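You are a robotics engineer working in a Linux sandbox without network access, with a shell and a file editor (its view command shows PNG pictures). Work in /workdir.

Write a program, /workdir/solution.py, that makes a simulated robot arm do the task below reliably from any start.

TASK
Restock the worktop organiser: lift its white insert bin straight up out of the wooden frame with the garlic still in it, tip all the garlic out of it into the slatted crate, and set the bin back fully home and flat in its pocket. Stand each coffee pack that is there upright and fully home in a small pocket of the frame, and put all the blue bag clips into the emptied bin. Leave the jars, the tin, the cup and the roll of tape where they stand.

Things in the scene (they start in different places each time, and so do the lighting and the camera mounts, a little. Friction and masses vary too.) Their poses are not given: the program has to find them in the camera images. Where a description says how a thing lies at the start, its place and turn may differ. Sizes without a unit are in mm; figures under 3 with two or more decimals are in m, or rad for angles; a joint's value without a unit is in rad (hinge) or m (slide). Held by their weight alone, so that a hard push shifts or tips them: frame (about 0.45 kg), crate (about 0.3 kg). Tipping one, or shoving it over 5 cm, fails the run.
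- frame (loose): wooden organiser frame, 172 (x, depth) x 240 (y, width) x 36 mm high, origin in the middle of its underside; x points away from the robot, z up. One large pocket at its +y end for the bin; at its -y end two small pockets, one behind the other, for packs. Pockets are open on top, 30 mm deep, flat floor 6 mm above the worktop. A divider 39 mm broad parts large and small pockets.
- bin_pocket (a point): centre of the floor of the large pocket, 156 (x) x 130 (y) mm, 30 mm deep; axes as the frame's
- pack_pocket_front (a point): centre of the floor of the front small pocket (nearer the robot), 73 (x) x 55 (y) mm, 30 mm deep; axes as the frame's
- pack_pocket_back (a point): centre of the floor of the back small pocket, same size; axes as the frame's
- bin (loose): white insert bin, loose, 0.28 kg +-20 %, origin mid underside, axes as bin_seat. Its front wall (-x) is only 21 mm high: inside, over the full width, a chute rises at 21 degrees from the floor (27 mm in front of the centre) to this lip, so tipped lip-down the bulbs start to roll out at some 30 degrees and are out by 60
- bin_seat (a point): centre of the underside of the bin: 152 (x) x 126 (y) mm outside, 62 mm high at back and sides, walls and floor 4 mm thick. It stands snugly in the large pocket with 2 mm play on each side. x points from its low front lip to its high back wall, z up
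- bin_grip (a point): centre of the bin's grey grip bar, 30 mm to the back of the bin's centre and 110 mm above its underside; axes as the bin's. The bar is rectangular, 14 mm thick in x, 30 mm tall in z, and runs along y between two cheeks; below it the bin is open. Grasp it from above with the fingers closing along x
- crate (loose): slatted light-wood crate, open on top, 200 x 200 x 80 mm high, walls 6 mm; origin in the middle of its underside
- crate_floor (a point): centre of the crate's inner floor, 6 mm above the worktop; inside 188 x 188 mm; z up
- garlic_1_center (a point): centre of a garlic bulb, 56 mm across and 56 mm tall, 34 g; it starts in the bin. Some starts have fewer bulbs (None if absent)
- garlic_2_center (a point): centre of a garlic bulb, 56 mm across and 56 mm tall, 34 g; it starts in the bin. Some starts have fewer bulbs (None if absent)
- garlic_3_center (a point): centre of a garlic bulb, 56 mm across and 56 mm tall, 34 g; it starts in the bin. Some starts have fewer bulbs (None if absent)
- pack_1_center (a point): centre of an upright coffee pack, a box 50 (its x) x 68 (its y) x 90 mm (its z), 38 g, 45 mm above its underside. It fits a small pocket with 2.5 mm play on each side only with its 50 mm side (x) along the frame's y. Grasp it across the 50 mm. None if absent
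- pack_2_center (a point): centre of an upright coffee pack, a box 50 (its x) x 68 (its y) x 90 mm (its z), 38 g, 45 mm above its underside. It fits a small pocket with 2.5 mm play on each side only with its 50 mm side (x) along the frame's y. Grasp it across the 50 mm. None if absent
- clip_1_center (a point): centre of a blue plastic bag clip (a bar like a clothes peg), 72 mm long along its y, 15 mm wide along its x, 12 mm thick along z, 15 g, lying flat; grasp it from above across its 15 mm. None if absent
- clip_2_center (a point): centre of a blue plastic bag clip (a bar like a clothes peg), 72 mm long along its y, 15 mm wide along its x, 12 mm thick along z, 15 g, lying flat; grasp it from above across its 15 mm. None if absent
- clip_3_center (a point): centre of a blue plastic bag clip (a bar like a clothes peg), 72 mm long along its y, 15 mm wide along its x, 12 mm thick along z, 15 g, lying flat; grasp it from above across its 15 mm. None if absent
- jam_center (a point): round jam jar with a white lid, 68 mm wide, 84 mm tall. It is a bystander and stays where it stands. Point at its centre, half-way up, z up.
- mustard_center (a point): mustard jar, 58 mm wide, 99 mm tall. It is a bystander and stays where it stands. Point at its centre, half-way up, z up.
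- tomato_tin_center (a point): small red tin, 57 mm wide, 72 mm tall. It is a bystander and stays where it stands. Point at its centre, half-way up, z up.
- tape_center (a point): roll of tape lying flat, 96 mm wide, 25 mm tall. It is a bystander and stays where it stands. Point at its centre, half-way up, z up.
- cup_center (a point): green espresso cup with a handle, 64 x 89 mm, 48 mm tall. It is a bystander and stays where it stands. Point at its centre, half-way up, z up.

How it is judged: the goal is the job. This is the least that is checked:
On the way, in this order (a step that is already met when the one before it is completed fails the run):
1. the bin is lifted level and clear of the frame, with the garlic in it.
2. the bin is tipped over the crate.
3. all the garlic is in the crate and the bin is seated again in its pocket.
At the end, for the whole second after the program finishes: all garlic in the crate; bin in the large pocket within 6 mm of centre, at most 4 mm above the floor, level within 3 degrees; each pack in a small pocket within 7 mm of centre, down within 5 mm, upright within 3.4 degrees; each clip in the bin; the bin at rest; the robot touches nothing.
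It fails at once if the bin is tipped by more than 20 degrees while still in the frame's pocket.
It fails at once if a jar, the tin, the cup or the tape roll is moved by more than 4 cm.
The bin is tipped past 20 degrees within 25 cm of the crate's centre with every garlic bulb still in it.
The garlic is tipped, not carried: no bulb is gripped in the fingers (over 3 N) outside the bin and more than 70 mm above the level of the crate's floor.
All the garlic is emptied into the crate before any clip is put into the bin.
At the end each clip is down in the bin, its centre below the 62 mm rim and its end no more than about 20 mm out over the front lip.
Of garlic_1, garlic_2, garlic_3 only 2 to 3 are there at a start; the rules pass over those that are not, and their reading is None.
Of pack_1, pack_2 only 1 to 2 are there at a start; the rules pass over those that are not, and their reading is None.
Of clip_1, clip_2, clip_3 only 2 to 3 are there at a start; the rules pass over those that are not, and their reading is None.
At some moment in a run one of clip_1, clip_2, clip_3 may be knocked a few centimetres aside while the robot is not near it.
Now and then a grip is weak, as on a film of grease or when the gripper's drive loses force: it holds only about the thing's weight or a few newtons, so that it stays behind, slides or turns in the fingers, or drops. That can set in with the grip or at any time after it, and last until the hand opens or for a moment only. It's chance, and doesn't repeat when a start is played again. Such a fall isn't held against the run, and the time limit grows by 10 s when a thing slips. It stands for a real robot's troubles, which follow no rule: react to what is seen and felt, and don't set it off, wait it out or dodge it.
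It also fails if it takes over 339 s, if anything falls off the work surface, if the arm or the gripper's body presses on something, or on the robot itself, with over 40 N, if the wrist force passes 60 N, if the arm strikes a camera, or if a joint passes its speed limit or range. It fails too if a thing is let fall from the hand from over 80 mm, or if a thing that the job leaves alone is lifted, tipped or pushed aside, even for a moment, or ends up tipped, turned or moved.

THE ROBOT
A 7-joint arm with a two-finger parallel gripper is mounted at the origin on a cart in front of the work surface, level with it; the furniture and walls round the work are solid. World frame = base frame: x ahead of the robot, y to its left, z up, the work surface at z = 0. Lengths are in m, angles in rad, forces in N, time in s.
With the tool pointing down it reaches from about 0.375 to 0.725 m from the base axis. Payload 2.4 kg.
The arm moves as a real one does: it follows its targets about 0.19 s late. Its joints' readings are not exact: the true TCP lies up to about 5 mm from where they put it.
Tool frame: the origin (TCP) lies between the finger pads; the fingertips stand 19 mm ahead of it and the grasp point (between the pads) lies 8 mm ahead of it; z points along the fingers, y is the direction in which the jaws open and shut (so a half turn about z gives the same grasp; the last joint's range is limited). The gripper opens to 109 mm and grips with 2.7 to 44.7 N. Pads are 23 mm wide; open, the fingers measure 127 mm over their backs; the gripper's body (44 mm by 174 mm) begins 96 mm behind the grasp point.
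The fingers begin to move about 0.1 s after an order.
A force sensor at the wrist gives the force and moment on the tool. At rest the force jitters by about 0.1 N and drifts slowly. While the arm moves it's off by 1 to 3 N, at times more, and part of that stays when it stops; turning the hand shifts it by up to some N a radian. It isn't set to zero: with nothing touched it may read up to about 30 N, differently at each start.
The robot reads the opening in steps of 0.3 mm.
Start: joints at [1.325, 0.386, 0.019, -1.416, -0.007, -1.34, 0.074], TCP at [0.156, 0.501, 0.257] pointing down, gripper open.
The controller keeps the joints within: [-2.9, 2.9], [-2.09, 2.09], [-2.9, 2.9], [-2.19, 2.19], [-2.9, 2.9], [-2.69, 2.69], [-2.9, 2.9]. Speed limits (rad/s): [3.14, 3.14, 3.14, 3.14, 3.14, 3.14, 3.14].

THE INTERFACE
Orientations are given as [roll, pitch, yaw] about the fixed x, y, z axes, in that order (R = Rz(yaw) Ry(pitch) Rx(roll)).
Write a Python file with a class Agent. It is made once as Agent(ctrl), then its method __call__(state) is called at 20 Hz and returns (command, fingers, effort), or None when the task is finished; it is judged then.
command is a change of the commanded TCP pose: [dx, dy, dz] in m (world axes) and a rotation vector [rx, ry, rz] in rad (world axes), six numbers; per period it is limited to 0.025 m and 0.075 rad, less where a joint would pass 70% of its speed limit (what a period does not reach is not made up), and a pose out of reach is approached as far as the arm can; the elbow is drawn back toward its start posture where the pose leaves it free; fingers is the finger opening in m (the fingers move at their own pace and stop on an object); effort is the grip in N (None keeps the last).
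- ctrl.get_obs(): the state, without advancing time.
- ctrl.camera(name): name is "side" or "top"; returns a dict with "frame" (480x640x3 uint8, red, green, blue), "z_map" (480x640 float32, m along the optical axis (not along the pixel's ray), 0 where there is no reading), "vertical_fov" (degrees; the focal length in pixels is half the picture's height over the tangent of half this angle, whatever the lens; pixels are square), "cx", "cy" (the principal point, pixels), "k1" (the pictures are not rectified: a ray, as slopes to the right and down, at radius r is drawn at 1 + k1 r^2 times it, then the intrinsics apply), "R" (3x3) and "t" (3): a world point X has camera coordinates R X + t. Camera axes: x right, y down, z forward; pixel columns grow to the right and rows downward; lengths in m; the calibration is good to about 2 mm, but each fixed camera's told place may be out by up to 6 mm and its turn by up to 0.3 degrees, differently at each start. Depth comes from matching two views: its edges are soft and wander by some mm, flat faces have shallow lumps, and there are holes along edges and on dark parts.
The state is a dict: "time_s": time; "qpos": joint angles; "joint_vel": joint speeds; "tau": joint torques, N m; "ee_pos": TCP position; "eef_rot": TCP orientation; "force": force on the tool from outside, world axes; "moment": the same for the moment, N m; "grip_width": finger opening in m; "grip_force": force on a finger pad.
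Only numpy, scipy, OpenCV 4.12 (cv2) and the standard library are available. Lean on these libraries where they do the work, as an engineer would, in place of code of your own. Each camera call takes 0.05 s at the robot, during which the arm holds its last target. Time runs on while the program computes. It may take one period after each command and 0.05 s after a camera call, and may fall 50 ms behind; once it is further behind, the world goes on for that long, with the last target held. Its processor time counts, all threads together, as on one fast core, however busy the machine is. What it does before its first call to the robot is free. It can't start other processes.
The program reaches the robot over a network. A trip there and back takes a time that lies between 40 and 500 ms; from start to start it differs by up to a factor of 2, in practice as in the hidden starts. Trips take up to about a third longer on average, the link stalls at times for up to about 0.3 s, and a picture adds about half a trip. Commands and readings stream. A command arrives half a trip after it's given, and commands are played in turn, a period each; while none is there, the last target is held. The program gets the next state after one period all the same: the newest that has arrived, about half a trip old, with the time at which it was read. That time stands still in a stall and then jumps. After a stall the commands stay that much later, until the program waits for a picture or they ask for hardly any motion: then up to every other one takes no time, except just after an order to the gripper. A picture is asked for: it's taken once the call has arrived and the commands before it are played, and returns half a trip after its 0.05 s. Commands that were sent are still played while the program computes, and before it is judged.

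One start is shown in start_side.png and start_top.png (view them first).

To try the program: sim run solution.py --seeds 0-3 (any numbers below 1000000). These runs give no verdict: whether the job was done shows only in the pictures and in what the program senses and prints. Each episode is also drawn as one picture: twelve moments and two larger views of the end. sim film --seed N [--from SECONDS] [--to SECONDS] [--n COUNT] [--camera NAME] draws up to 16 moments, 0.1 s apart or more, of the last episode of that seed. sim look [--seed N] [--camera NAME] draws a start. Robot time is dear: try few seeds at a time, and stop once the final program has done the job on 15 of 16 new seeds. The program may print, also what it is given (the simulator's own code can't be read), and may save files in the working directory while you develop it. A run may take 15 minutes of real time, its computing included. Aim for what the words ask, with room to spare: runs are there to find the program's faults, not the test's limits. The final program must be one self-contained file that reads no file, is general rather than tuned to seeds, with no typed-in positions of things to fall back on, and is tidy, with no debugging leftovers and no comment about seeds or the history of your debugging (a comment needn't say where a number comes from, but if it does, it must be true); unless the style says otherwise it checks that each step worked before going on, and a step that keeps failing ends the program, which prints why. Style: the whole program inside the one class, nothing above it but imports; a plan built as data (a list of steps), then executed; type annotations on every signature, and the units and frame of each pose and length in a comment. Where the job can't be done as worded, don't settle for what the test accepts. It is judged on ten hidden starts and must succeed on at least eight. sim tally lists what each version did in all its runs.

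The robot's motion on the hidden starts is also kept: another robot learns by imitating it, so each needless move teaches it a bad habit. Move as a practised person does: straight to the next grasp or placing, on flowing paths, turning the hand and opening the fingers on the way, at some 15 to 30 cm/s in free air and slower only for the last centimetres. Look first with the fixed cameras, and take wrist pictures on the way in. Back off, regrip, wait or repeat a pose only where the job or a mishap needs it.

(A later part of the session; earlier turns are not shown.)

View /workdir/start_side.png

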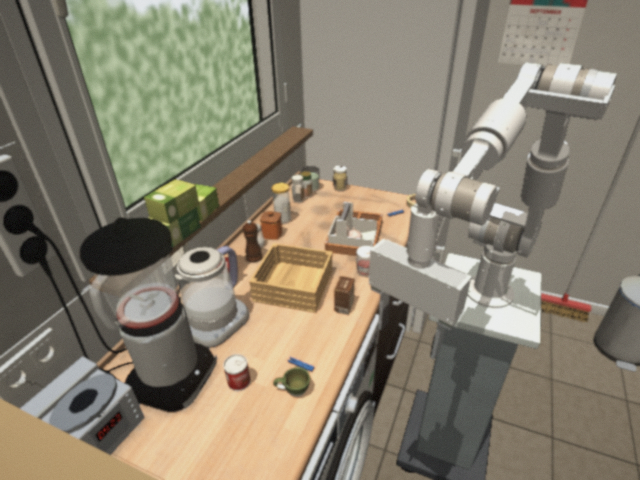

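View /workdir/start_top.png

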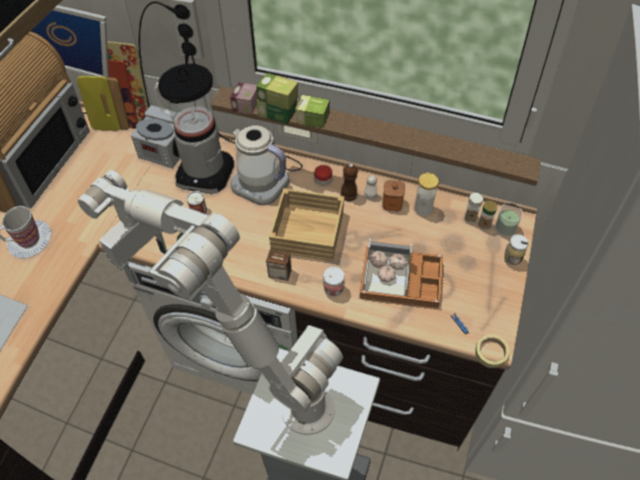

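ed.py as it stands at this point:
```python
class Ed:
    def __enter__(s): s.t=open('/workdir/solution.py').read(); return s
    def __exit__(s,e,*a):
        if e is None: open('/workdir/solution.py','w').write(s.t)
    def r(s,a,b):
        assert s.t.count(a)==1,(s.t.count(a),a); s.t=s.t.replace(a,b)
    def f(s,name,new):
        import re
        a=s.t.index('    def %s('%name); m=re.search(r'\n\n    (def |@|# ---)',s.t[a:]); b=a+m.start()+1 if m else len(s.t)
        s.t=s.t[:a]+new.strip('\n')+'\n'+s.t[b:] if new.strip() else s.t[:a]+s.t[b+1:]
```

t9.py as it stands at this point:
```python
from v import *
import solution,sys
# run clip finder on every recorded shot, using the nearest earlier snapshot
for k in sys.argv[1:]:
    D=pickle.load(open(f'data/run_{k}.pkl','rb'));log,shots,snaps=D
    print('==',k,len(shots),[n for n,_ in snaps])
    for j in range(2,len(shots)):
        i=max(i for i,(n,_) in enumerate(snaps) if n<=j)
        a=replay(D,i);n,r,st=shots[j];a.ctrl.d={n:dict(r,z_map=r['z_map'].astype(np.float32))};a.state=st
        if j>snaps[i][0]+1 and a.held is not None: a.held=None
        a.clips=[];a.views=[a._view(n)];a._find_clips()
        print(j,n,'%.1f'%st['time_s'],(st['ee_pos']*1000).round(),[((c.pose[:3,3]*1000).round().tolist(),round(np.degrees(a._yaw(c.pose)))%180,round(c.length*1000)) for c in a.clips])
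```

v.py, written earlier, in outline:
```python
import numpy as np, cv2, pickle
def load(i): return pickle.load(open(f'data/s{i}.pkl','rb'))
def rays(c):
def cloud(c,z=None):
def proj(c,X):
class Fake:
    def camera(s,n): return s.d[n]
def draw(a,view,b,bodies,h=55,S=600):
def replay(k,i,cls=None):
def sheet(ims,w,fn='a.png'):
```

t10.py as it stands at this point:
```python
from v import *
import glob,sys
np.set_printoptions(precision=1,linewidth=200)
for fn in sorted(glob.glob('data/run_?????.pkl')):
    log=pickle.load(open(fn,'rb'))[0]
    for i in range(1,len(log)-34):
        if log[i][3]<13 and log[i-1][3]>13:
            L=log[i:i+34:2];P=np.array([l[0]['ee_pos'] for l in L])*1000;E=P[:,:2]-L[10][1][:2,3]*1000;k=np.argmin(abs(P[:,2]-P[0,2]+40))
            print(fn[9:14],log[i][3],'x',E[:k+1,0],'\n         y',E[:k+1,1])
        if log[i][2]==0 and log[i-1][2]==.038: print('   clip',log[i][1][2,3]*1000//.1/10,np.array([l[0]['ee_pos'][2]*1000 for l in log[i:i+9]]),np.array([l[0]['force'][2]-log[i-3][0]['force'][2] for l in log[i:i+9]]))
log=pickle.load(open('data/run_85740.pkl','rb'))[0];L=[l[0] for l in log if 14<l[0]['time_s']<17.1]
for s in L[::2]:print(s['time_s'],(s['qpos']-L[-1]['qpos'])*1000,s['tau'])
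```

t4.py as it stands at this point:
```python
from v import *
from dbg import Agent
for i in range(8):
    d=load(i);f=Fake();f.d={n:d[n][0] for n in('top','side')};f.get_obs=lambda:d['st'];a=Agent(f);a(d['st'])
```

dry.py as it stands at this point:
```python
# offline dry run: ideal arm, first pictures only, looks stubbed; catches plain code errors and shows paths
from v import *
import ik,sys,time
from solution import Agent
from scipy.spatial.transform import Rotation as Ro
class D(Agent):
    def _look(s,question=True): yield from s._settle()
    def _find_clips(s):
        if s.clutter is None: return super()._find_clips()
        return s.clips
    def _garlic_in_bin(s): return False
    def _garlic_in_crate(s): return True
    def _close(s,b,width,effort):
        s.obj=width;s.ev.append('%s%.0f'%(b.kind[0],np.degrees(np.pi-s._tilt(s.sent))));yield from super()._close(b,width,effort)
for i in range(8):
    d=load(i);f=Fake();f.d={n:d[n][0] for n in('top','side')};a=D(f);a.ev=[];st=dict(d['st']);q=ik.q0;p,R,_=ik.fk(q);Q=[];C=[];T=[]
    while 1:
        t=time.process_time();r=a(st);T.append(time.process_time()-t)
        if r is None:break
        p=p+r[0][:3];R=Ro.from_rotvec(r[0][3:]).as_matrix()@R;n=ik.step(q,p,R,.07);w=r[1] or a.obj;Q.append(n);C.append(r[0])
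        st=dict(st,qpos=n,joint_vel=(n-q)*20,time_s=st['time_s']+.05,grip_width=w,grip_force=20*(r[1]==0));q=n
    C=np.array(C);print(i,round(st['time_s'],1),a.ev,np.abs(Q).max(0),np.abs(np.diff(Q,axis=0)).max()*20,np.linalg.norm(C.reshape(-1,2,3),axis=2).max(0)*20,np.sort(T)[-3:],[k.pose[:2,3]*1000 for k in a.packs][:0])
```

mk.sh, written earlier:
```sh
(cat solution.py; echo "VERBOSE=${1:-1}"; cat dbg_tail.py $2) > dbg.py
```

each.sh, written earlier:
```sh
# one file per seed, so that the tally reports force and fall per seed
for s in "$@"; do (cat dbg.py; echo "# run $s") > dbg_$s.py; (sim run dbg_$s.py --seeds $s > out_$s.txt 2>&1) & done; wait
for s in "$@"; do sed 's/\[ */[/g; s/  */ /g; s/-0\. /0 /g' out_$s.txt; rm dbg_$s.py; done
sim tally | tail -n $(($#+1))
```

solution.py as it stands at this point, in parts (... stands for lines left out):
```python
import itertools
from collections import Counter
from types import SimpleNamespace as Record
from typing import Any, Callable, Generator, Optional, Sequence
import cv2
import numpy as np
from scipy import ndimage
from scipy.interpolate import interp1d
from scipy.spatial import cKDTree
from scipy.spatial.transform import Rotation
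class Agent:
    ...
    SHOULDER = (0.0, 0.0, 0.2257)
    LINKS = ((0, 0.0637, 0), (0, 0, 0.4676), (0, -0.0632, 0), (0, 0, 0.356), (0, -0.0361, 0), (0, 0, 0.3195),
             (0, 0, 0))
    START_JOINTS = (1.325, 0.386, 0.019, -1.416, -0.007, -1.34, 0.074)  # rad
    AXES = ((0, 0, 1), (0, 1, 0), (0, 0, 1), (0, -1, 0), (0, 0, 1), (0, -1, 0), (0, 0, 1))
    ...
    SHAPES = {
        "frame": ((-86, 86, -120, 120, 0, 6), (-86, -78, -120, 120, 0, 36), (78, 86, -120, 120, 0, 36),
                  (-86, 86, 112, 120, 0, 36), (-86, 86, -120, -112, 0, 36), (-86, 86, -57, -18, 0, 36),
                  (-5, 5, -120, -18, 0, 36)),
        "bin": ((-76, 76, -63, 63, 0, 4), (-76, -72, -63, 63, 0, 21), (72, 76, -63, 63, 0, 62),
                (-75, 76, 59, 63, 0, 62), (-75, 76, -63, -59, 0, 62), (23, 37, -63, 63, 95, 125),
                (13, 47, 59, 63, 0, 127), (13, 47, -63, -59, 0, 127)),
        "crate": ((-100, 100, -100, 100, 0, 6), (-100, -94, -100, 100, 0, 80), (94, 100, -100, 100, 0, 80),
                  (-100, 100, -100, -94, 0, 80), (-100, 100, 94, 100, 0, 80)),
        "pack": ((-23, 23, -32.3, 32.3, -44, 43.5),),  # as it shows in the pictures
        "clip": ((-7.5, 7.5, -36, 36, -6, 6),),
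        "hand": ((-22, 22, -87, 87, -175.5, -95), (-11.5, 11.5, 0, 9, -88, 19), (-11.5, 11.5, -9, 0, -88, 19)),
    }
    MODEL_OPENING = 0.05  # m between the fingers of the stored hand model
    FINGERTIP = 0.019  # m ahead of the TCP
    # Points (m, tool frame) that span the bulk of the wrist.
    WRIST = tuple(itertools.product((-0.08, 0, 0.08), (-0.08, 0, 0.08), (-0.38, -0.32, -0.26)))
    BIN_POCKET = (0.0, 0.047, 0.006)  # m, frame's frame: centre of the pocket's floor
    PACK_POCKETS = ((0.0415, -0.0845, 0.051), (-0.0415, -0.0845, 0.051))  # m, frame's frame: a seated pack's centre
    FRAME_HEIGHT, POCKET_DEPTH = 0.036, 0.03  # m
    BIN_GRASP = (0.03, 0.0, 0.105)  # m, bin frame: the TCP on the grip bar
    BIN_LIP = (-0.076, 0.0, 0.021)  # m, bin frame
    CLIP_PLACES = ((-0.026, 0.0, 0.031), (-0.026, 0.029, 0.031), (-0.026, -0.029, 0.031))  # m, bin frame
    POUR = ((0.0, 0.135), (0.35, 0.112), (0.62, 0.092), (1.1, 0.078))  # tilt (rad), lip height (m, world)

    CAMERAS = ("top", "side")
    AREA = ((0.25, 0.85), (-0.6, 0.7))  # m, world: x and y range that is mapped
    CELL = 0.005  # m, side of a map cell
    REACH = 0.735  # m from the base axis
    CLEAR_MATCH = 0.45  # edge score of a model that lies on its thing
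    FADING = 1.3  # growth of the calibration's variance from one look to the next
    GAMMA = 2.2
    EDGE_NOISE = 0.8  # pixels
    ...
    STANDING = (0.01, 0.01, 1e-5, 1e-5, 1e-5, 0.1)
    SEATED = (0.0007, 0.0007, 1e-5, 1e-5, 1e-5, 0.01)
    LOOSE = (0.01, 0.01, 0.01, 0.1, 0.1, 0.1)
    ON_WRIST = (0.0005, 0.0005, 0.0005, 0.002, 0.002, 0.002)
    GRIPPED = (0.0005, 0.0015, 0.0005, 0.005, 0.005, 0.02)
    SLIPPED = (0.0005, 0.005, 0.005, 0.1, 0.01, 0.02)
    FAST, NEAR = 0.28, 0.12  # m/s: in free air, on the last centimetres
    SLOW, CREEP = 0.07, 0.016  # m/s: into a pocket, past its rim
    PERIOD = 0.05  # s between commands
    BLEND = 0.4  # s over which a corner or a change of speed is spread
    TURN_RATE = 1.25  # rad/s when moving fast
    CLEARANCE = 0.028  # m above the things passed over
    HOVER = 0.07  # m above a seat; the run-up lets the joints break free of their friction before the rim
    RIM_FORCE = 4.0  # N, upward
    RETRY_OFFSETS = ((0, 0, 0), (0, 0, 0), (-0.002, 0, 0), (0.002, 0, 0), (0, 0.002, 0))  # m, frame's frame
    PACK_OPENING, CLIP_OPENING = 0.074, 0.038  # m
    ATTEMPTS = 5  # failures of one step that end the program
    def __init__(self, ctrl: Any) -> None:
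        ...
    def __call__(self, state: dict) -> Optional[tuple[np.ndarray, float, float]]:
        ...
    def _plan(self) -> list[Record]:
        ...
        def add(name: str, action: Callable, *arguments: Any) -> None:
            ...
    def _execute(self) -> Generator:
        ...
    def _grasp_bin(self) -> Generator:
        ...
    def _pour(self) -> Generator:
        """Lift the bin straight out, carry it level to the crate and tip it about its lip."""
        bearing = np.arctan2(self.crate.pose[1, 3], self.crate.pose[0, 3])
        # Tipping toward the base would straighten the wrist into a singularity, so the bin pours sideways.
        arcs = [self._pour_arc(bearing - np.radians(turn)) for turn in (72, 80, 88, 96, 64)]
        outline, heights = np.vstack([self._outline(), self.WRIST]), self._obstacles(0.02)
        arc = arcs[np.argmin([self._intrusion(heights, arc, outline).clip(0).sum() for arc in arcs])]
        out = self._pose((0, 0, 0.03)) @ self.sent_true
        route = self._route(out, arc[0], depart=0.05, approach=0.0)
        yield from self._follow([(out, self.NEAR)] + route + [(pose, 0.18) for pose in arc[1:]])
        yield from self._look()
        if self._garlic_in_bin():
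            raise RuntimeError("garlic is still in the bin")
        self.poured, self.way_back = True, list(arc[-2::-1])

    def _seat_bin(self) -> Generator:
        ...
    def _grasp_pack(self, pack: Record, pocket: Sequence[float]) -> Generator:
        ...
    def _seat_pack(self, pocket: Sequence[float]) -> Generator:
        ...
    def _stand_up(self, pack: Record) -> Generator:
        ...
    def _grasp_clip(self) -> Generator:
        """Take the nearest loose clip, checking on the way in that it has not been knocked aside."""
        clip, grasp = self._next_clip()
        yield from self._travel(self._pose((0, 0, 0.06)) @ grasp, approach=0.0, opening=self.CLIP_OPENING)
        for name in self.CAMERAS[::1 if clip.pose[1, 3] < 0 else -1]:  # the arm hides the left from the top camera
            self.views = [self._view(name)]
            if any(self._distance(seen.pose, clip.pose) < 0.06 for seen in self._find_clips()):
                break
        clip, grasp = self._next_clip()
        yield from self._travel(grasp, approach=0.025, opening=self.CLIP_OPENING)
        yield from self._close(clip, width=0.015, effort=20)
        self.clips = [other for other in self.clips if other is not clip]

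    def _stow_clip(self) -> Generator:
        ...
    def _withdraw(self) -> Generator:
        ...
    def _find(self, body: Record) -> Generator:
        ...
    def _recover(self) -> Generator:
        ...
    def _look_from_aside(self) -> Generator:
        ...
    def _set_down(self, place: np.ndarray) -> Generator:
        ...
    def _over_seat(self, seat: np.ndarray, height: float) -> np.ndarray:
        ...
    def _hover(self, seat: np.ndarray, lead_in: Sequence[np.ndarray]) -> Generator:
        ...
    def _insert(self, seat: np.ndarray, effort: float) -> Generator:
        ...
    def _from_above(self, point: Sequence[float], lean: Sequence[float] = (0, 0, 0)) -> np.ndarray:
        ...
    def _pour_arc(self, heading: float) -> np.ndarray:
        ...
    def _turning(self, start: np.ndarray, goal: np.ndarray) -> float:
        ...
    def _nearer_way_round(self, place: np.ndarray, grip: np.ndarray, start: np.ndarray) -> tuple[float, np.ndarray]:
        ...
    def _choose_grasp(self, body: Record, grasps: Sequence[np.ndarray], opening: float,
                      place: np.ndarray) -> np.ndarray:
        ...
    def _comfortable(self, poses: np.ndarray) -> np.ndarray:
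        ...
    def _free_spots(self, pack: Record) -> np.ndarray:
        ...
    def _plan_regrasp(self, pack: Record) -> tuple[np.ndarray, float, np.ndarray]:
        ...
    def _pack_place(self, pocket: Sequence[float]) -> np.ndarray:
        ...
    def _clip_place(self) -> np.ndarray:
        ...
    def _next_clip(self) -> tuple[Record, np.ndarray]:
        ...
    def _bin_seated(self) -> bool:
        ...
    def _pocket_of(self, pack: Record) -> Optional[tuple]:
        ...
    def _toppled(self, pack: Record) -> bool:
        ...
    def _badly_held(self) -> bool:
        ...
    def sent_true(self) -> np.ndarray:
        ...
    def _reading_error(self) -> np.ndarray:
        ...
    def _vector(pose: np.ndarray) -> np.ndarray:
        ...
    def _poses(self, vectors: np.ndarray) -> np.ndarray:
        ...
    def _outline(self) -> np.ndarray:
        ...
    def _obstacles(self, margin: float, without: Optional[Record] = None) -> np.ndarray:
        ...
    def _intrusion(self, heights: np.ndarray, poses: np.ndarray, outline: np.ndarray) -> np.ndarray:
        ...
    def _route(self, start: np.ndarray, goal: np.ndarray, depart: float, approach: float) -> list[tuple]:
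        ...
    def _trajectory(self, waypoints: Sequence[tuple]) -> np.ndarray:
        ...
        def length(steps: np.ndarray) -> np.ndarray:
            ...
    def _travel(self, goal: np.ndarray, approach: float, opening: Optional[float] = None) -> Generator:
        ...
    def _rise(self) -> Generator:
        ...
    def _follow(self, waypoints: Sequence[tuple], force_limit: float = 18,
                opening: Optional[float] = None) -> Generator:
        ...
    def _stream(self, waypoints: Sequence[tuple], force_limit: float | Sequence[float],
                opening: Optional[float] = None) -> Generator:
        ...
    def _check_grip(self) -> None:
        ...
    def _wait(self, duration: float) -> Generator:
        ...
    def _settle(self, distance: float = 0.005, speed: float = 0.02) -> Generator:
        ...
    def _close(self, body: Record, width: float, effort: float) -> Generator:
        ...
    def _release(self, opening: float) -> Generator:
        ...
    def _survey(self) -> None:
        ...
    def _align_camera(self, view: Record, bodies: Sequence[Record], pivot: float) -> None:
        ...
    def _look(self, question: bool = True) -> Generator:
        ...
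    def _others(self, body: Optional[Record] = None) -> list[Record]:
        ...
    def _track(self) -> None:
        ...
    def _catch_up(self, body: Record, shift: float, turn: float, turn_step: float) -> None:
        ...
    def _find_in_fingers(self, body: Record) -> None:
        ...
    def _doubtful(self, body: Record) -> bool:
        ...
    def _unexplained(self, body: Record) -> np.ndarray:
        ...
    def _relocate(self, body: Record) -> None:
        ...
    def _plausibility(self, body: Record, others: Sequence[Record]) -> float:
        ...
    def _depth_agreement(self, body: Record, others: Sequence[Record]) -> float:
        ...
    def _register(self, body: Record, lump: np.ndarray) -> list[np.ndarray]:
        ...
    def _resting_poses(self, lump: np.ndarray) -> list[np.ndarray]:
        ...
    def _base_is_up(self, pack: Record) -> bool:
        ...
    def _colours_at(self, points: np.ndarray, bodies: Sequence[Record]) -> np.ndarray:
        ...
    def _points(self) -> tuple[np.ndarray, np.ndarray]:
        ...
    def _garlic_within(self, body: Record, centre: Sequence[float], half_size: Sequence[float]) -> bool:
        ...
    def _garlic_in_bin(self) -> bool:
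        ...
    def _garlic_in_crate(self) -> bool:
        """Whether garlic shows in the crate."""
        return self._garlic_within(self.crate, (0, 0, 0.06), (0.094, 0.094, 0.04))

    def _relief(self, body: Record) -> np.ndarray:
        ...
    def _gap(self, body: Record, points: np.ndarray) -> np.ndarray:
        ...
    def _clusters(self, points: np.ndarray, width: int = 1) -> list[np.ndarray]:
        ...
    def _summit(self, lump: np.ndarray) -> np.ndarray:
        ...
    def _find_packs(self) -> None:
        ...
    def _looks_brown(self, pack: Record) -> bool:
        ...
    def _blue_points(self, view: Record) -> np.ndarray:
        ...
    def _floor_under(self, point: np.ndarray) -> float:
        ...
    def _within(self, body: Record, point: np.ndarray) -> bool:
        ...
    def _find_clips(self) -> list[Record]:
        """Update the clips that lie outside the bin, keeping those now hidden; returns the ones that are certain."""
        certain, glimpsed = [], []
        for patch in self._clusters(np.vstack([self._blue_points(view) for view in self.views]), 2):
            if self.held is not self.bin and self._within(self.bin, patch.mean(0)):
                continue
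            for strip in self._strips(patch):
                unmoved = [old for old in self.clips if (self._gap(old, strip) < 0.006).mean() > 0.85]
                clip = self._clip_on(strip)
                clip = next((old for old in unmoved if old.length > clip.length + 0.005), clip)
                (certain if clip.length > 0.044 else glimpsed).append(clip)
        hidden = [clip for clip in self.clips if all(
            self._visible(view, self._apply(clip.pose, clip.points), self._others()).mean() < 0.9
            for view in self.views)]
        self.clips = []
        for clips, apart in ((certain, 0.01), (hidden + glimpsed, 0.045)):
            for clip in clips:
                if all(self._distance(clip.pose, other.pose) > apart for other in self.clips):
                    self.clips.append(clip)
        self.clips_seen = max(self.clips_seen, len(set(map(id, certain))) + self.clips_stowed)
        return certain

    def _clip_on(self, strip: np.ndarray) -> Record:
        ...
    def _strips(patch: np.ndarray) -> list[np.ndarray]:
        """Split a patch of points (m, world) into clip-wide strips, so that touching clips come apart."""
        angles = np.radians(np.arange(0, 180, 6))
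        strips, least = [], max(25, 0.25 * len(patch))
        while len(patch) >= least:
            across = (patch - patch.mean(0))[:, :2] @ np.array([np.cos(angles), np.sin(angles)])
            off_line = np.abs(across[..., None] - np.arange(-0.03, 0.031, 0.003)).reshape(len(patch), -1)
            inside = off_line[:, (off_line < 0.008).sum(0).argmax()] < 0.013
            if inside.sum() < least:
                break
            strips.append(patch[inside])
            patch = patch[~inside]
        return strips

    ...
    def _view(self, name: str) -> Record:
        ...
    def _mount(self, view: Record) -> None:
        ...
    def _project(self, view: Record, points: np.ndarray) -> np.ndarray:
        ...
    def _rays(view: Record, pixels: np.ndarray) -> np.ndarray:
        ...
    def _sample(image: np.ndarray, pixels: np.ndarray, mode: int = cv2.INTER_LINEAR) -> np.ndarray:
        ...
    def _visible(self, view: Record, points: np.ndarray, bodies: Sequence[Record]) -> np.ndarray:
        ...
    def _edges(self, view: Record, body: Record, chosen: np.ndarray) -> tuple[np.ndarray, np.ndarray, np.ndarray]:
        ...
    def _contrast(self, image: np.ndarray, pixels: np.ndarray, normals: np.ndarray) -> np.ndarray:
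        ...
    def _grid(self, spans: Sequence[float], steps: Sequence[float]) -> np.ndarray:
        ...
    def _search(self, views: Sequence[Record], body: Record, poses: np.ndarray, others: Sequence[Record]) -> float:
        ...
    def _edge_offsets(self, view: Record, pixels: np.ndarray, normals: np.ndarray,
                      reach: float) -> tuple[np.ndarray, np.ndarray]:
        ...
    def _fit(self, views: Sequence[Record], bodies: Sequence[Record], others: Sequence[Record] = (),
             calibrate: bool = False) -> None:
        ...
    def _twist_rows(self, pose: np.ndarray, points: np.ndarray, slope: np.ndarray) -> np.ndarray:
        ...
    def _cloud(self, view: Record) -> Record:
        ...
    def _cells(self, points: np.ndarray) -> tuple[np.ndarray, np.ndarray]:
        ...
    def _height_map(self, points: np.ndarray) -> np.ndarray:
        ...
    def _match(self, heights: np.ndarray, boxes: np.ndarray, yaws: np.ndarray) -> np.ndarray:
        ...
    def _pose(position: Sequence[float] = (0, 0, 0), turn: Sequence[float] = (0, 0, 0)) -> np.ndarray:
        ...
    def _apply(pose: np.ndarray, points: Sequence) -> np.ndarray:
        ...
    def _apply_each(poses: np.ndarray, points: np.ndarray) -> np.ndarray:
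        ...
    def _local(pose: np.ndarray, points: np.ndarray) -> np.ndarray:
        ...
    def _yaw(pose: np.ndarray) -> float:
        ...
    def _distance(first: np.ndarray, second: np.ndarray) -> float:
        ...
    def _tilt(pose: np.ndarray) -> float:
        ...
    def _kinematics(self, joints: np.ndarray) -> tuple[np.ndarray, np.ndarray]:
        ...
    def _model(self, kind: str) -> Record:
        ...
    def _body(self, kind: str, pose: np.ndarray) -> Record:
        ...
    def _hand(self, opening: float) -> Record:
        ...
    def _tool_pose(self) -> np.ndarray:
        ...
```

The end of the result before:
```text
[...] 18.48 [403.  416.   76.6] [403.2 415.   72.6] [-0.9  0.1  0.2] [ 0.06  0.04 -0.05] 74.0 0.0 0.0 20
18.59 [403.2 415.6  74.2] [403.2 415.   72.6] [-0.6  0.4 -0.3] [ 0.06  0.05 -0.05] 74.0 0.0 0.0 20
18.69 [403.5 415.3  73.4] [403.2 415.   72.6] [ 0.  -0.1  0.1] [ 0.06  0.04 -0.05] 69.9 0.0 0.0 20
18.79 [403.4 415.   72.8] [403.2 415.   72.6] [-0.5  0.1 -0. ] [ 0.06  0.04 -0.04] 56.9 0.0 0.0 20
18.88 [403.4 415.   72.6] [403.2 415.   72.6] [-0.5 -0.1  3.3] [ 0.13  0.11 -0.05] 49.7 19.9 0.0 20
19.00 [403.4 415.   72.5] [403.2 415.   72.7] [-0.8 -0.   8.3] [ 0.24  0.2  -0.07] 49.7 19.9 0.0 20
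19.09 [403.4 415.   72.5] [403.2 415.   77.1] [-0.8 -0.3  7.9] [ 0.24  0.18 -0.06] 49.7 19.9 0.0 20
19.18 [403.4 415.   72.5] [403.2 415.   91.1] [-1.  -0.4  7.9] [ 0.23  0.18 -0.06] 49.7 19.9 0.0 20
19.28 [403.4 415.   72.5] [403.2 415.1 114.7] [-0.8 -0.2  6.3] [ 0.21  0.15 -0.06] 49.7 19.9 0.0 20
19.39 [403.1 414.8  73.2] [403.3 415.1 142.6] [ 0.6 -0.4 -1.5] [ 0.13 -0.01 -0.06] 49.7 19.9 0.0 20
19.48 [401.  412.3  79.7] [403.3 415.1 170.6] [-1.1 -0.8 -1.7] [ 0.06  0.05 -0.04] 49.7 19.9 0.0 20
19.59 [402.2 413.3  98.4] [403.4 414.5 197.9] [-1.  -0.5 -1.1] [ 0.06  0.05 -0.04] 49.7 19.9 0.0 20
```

```bash
cd /workdir && cat > e2.py <<'EOF'
from ed import Ed
with Ed() as e:
    e.r('''    POUR = ((0.0, 0.135), (0.35, 0.112), (0.62, 0.092), (1.1, 0.078))  # tilt (rad), lip height (m, world)
''','''    # The bin's tilt (rad), its lip's lead past the crate's rim (m) and the lip's height (m, world).
    # The lip dips into the crate, so that the garlic does not fall far, and rises over the garlic on the way back.
    POUR = ((0.0, 0.085, 0.135), (0.35, 0.092, 0.09), (0.62, 0.092, 0.056), (0.87, 0.075, 0.05), (1.1, 0.058, 0.054))
    LEVEL_OFF = ((0.87, 0.062, 0.105), (0.44, 0.062, 0.125), (0.0, 0.062, 0.135))
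''')
    e.r('''        arcs = [self._pour_arc(bearing - np.radians(turn)) for turn in (72, 80, 88, 96, 64)]
        outline, heights = np.vstack([self._outline(), self.WRIST]), self._obstacles(0.02)
        arc = arcs[np.argmin([self._intrusion(heights, arc, outline).clip(0).sum() for arc in arcs])]
''','''        headings = bearing - np.radians((72, 80, 88, 96, 64))
        outline, heights = np.vstack([self._outline(), self.WRIST]), self._obstacles(0.02, without=self.crate)
        heading = headings[np.argmin([self._intrusion(heights, self._arc(self.POUR, option), outline).clip(0).sum()
                                      for option in headings])]
        arc = self._arc(self.POUR, heading)
''')
    e.r("True, list(arc[-2::-1])","True, list(self._arc(self.LEVEL_OFF, heading))")
    e.f('_pour_arc','''
    def _arc(self, stages: Sequence[Sequence[float]], heading: float) -> np.ndarray:
        """TCP poses for stages as in POUR, with the held bin's x axis at a heading (rad, world)."""
        skew = abs((heading - self._yaw(self.crate.pose) + np.pi / 4) % (np.pi / 2) - np.pi / 4)
        rim = (self.CRATE_INSIDE - self.bin.boxes[0, 1, 1] * np.sin(skew)) / np.cos(skew)
        over_crate = self._pose(self.crate.pose[:3, 3], (0, 0, heading))
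        lip_to_tool = np.linalg.inv(self.grip @ self._pose(self.BIN_LIP))
        return np.array([over_crate @ self._pose((rim - lead, 0, height), (0, -tilt, 0)) @ lip_to_tool
                         for tilt, lead, height in stages])
''')
    e.r('''    BIN_GRASP = (''','''    CRATE_INSIDE = 0.094  # m from the crate's centre to its walls
    BIN_GRASP = (''')
    e.r("(0.094, 0.094, 0.04))","(self.CRATE_INSIDE, self.CRATE_INSIDE, 0.04))")
EOF
python3 e2.py; sh mk.sh; OMP_NUM_THREADS=1 python3 t9.py 62270 | sed 's/\.0//g'
```

```text
unused {'note'}
== 62270 19 [2, 4, 6, 8, 10, 14, 17]
2 top 3.8 [654. 226. 162.] [([402, 149, 6], 63, 61), ([395, 431, 6], 36, 62), ([430, -274, 6], 45, 58)]
3 side 3.9 [654. 226. 162.] [([401, 146, 6], 66, 58), ([399, 423, 6], 36, 47)]
4 top 10.3 [ 556. -133.  212.] [([405, 149, 6], 64, 62), ([394, 436, 6], 36, 50), ([433, -274, 6], 46, 57)]
5 side 10.5 [ 556. -133.  211.] [([403, 147, 6], 65, 56), ([401, 424, 6], 36, 47)]
6 top 14.4 [657. 227. 181.] [([404, 147, 6], 64, 60), ([397, 429, 6], 36, 62), ([434, -277, 6], 45, 57)]
7 side 14.6 [657. 227. 180.] [([404, 145, 6], 66, 60), ([401, 422, 6], 36, 47)]
8 top 25 [647.  96. 149.] [([397, 430, 6], 36, 62), ([434, -277, 6], 46, 57), ([413, 143, 6], 67, 41)]
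9 side 25.2 [647.  96. 149.] [([405, 145, 6], 64, 60), ([401, 422, 6], 36, 47)]
10 top 33.1 [565. 108. 150.] [([405, 147, 6], 66, 57), ([398, 430, 6], 35, 62), ([434, -277, 6], 45, 57)]
11 side 33.3 [565. 109. 149.] [([405, 145, 6], 64, 60), ([402, 423, 6], 36, 47)]
12 side 38.3 [406. 151.  89.] [([405, 146, 6], 64, 60), ([402, 422, 6], 35, 47)]
13 side 44.9 [396. 433.  90.] [([400, 425, 6], 36, 53)]
14 top 50.8 [604. 266. 201.] [([434, -276, 6], 45, 57)]
15 side 51 [604. 266. 201.] []
16 top 54.1 [ 435. -277.   91.] [([432, -275, 6], 43, 58)]
17 top 61 [594. 209. 201.] []
18 side 61.2 [595. 209. 201.] []
```

```bash
cd /workdir && cat > t10.py <<'EOF'
from v import *
D=pickle.load(open('data/run_62270.pkl','rb'));log,shots,snaps=D
ims=[]
for j in(12,13):
    a=replay(D,4);n,r,st=shots[j];a.ctrl.d={n:dict(r,z_map=r['z_map'].astype(np.float32))};a.state=st;a.held=None
    v=a._view(n);a.views=[v];print(v.pose[:3,3])
    for c in a.clips:
        print(c.pose[:3,3],a._visible(v,a._apply(c.pose,c.points),a._others()).mean(),(a._gap(c,a._blue_points(v))<.006).sum())
        if c.pose[1,3]<0: ims+=[draw(a,v,c,[],25,400),draw(a,v,c,[c],25,400)]
sheet(ims,4)
EOF
python3 t10.py
```

View /workdir/a.png

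```text
[0.09 1.1  0.88]
[0.41 0.15 0.01] 1.0 52
[0.4  0.43 0.01] 1.0 57
[ 0.43 -0.28  0.01] 0.5576923076923077 18
[0.09 1.1  0.88]
[0.41 0.15 0.01] 0.15384615384615385 0
[0.4  0.43 0.01] 1.0 62
[ 0.43 -0.28  0.01] 0.9615384615384616 23
```

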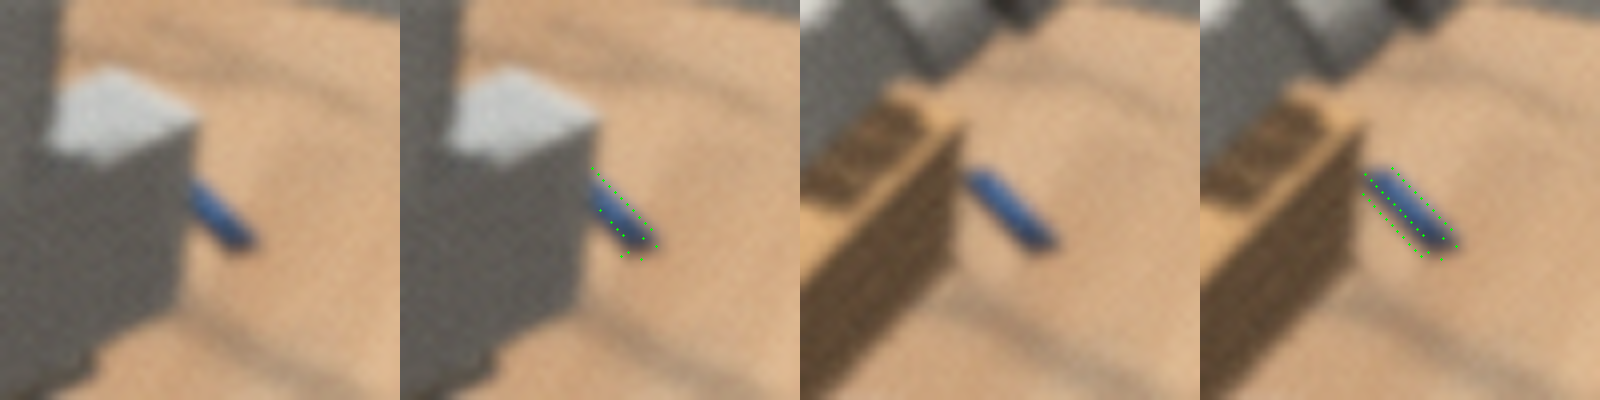

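```bash
cd /workdir && cat > e3.py <<'EOF'
from ed import Ed
with Ed() as e:
    e.r("max(25, 0.25 * len(patch))","max(16, 0.25 * len(patch))")
    e.r('''        certain, glimpsed = [], []
        for patch in self._clusters(np.vstack([self._blue_points(view) for view in self.views]), 2):
''','''        blue, certain, glimpsed = np.vstack([self._blue_points(view) for view in self.views]), [], []
        for patch in self._clusters(blue, 2):
''')
    e.r("hidden = [clip for clip in self.clips if all(","hidden = [clip for clip in self.clips if (self._gap(clip, blue) < 0.003).sum() > 5 or all(")
    e.r('''        for name in self.CAMERAS[::1 if clip.pose[1, 3] < 0 else -1]:  # the arm hides the left from the top camera
            self.views = [self._view(name)]
''','''        self.views = []
        for name in self.CAMERAS[::1 if clip.pose[1, 3] < 0 else -1]:  # the arm hides the left from the top camera
            self.views.append(self._view(name))
''')
EOF
python3 e3.py; sh mk.sh; OMP_NUM_THREADS=1 python3 t4.py | awk '{print $(NF-1)}' | xargs;  OMP_NUM_THREADS=1 python3 dry.py | grep -v Done && sh mk.sh 0 && sh each.sh 1 0 5 8
```

```text
unused {'note'}
2 2 3 3 3 3 2 3
0 31.8 ['b0', 'p0', 'c0', 'c0'] [1.32 1.01 0.79 1.76 0.57 1.43 1.06] 1.2988258742715895 [0.28 1.25] [0.01 0.01 0.25] []
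1 33.8 ['b0', 'p0', 'c0', 'c0'] [1.32 0.93 0.75 1.85 0.69 1.36 1.81] 1.5118410805178906 [0.28 1.25] [0.01 0.01 0.24] []
2 46.5 ['b0', 'p0', 'p0', 'c0', 'c0', 'c0'] [1.36 0.99 0.9  1.89 0.75 1.37 2.  ] 1.5382339631217712 [0.28 1.25] [0.01 0.01 0.26] []
3 49.2 ['b0', 'p0', 'p0', 'c0', 'c0', 'c0'] [1.32 0.98 0.68 1.77 0.65 1.46 1.85] 1.4873046239218324 [0.28 1.25] [0.01 0.01 0.25] []
4 47.7 ['b0', 'p0', 'p0', 'c0', 'c0', 'c0'] [1.32 0.99 0.81 1.94 0.56 1.48 1.96] 1.5408313025986464 [0.28 1.25] [0.01 0.01 0.26] []
5 38.0 ['b0', 'p0', 'c0', 'c0', 'c0'] [1.32 0.91 0.79 1.8  0.69 1.34 2.04] 1.6217256581813055 [0.28 1.25] [0.01 0.01 0.25] []
6 45.0 ['b0', 'p0', 'p0', 'c0', 'c0'] [1.32 1.05 0.76 1.94 0.56 1.61 1.78] 1.4360132214296528 [0.28 1.25] [0.01 0.01 0.26] []
7 48.0 ['b0', 'p0', 'p0', 'c0', 'c0', 'c0'] [1.32 0.88 0.71 1.92 0.69 1.34 1.72] 1.5833656798412825 [0.28 1.25] [0.01 0.01 0.27] []
unused {'note'}
seed 1: ran (43.68 s, 0.88 s of it while the program computed)
 peaks (forces smoothed over 0.04 s; joint_speed as a share of its limit): {'wrist_N': 16.88, 'joint_speed': 0.48}
 printed:
 survey 0.27 frame[515.4 -96.2 0. ][0. 0. 10.2]s0.71 crate[548.7 196.1 0 ][0. 0. -2.3]s0.54 pack[400.2 415.9 45. ][0. 0. 101.9]s0.70 2 clips
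 insert bin True track [0.2 0 ] w 13.8 F [1.3 0.7 2.9]
 insert pack True track [0.1 0 ] w 49.5 F [1.3 1.3 1.6]
 Done: garlic in the crate, bin seated, 1 pack(s) seated, 2 of 2 clips laid in the bin and none seen outside it.
 log 52522
seed 1 drawn, picture: /workdir/pics/film_31_1.png
1 run
seed 0: ran (43.48 s, 0.91 s of it while the program computed)
 peaks (forces smoothed over 0.04 s; joint_speed as a share of its limit): {'wrist_N': 9.29, 'joint_speed': 0.41}
 printed:
 survey 0.28 frame[558.5 198.9 0 ][0 0. -11.1]s0.70 crate[582.4 -142.1 0 ][0. 0. 5.2]s0.77 pack[501. -305.7 45. ][0 0. 84.3]s0.86 2 clips
 insert bin True track [0.1 0 ] w 13.8 F [1. 1.1 1. ]
 insert pack True track [0.1 0. ] w 49.5 F [0.9 1.2 1. ]
 Done: garlic in the crate, bin seated, 1 pack(s) seated, 2 of 2 clips laid in the bin and none seen outside it.
 log 60273
seed 0 drawn, picture: /workdir/pics/film_34_0.png
1 run
seed 5: ran (50.06 s, 0.92 s of it while the program computed)
 peaks (forces smoothed over 0.04 s; joint_speed as a share of its limit): {'wrist_N': 9.37, 'joint_speed': 0.53}
 printed:
 survey 0.29 frame[499.2 -126.9 0 ][0. 0. -4.9]s0.79 crate[536.6 188.4 0. ][0 0. -10.4]s0.69 pack[421.2 -378.9 45. ][0 0. 165.]s0.83 3 clips
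 insert bin True track [0.3 0. ] w 13.5 F [1.3 0.8 1. ]
 insert pack True track [0.3 -0.1] w 49.7 F [1.3 1.8 1.3]
 weak 43.2333 clip 3.821682035665077
 Done: garlic in the crate, bin seated, 1 pack(s) seated, 3 of 3 clips laid in the bin and none seen outside it.
 log 57909
seed 5 drawn, picture: /workdir/pics/film_32_5.png
1 run
seed 8: ran (24.97 s, 1.32 s of it while the program computed)
 peaks (forces smoothed over 0.04 s; joint_speed as a share of its limit): {'wrist_N': 18.68, 'joint_speed': 0.39}
 printed:
 survey 0.32 frame[535.7 134.4 0 ][0 0. 6.6]s0.81 crate[554.6 -273.1 0. ][0. 0. -2.9]s0.77 pack[372.1 -282. 45. ][0 0. 84.6]s0.79 pack[476.3 504. 45. ][0 0 1.8]s0.88 3 clips
 insert bin False track [0.3 -0.3] w 13.8 F [1.2 1.2 5.1]
 17.6 s: 'seat the bin' failed: the bin caught on the pocket's rim
 insert bin False track [0.4 0.1] w 13.8 F [1.3 1.5 5.4]
 23.5 s: 'seat the bin' failed: the bin caught on the pocket's rim
 Giving up: 'seat the bin' failed 2 times.
 log 53210
seed 8 drawn, picture: /workdir/pics/film_33_8.png
1 run
version 13, dbg_8.py: 1 runs, on seeds 8; peak wrist force 19 N, highest fall 15 mm, largest shift of a thing to be left alone 0 mm
version 14, dbg_0.py: 1 runs, on seeds 0; peak wrist force 9 N, highest fall 36 mm, largest shift of a thing to be left alone 0 mm
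version 15, dbg_1.py: 1 runs, on seeds 1; peak wrist force 17 N, highest fall 38 mm, largest shift of a thing to be left alone 0 mm
version 16, dbg_5.py: 1 runs, on seeds 5; peak wrist force 9 N, highest fall 32 mm, largest shift of a thing to be left alone 0 mm
The program as it stands hasn't run.
```

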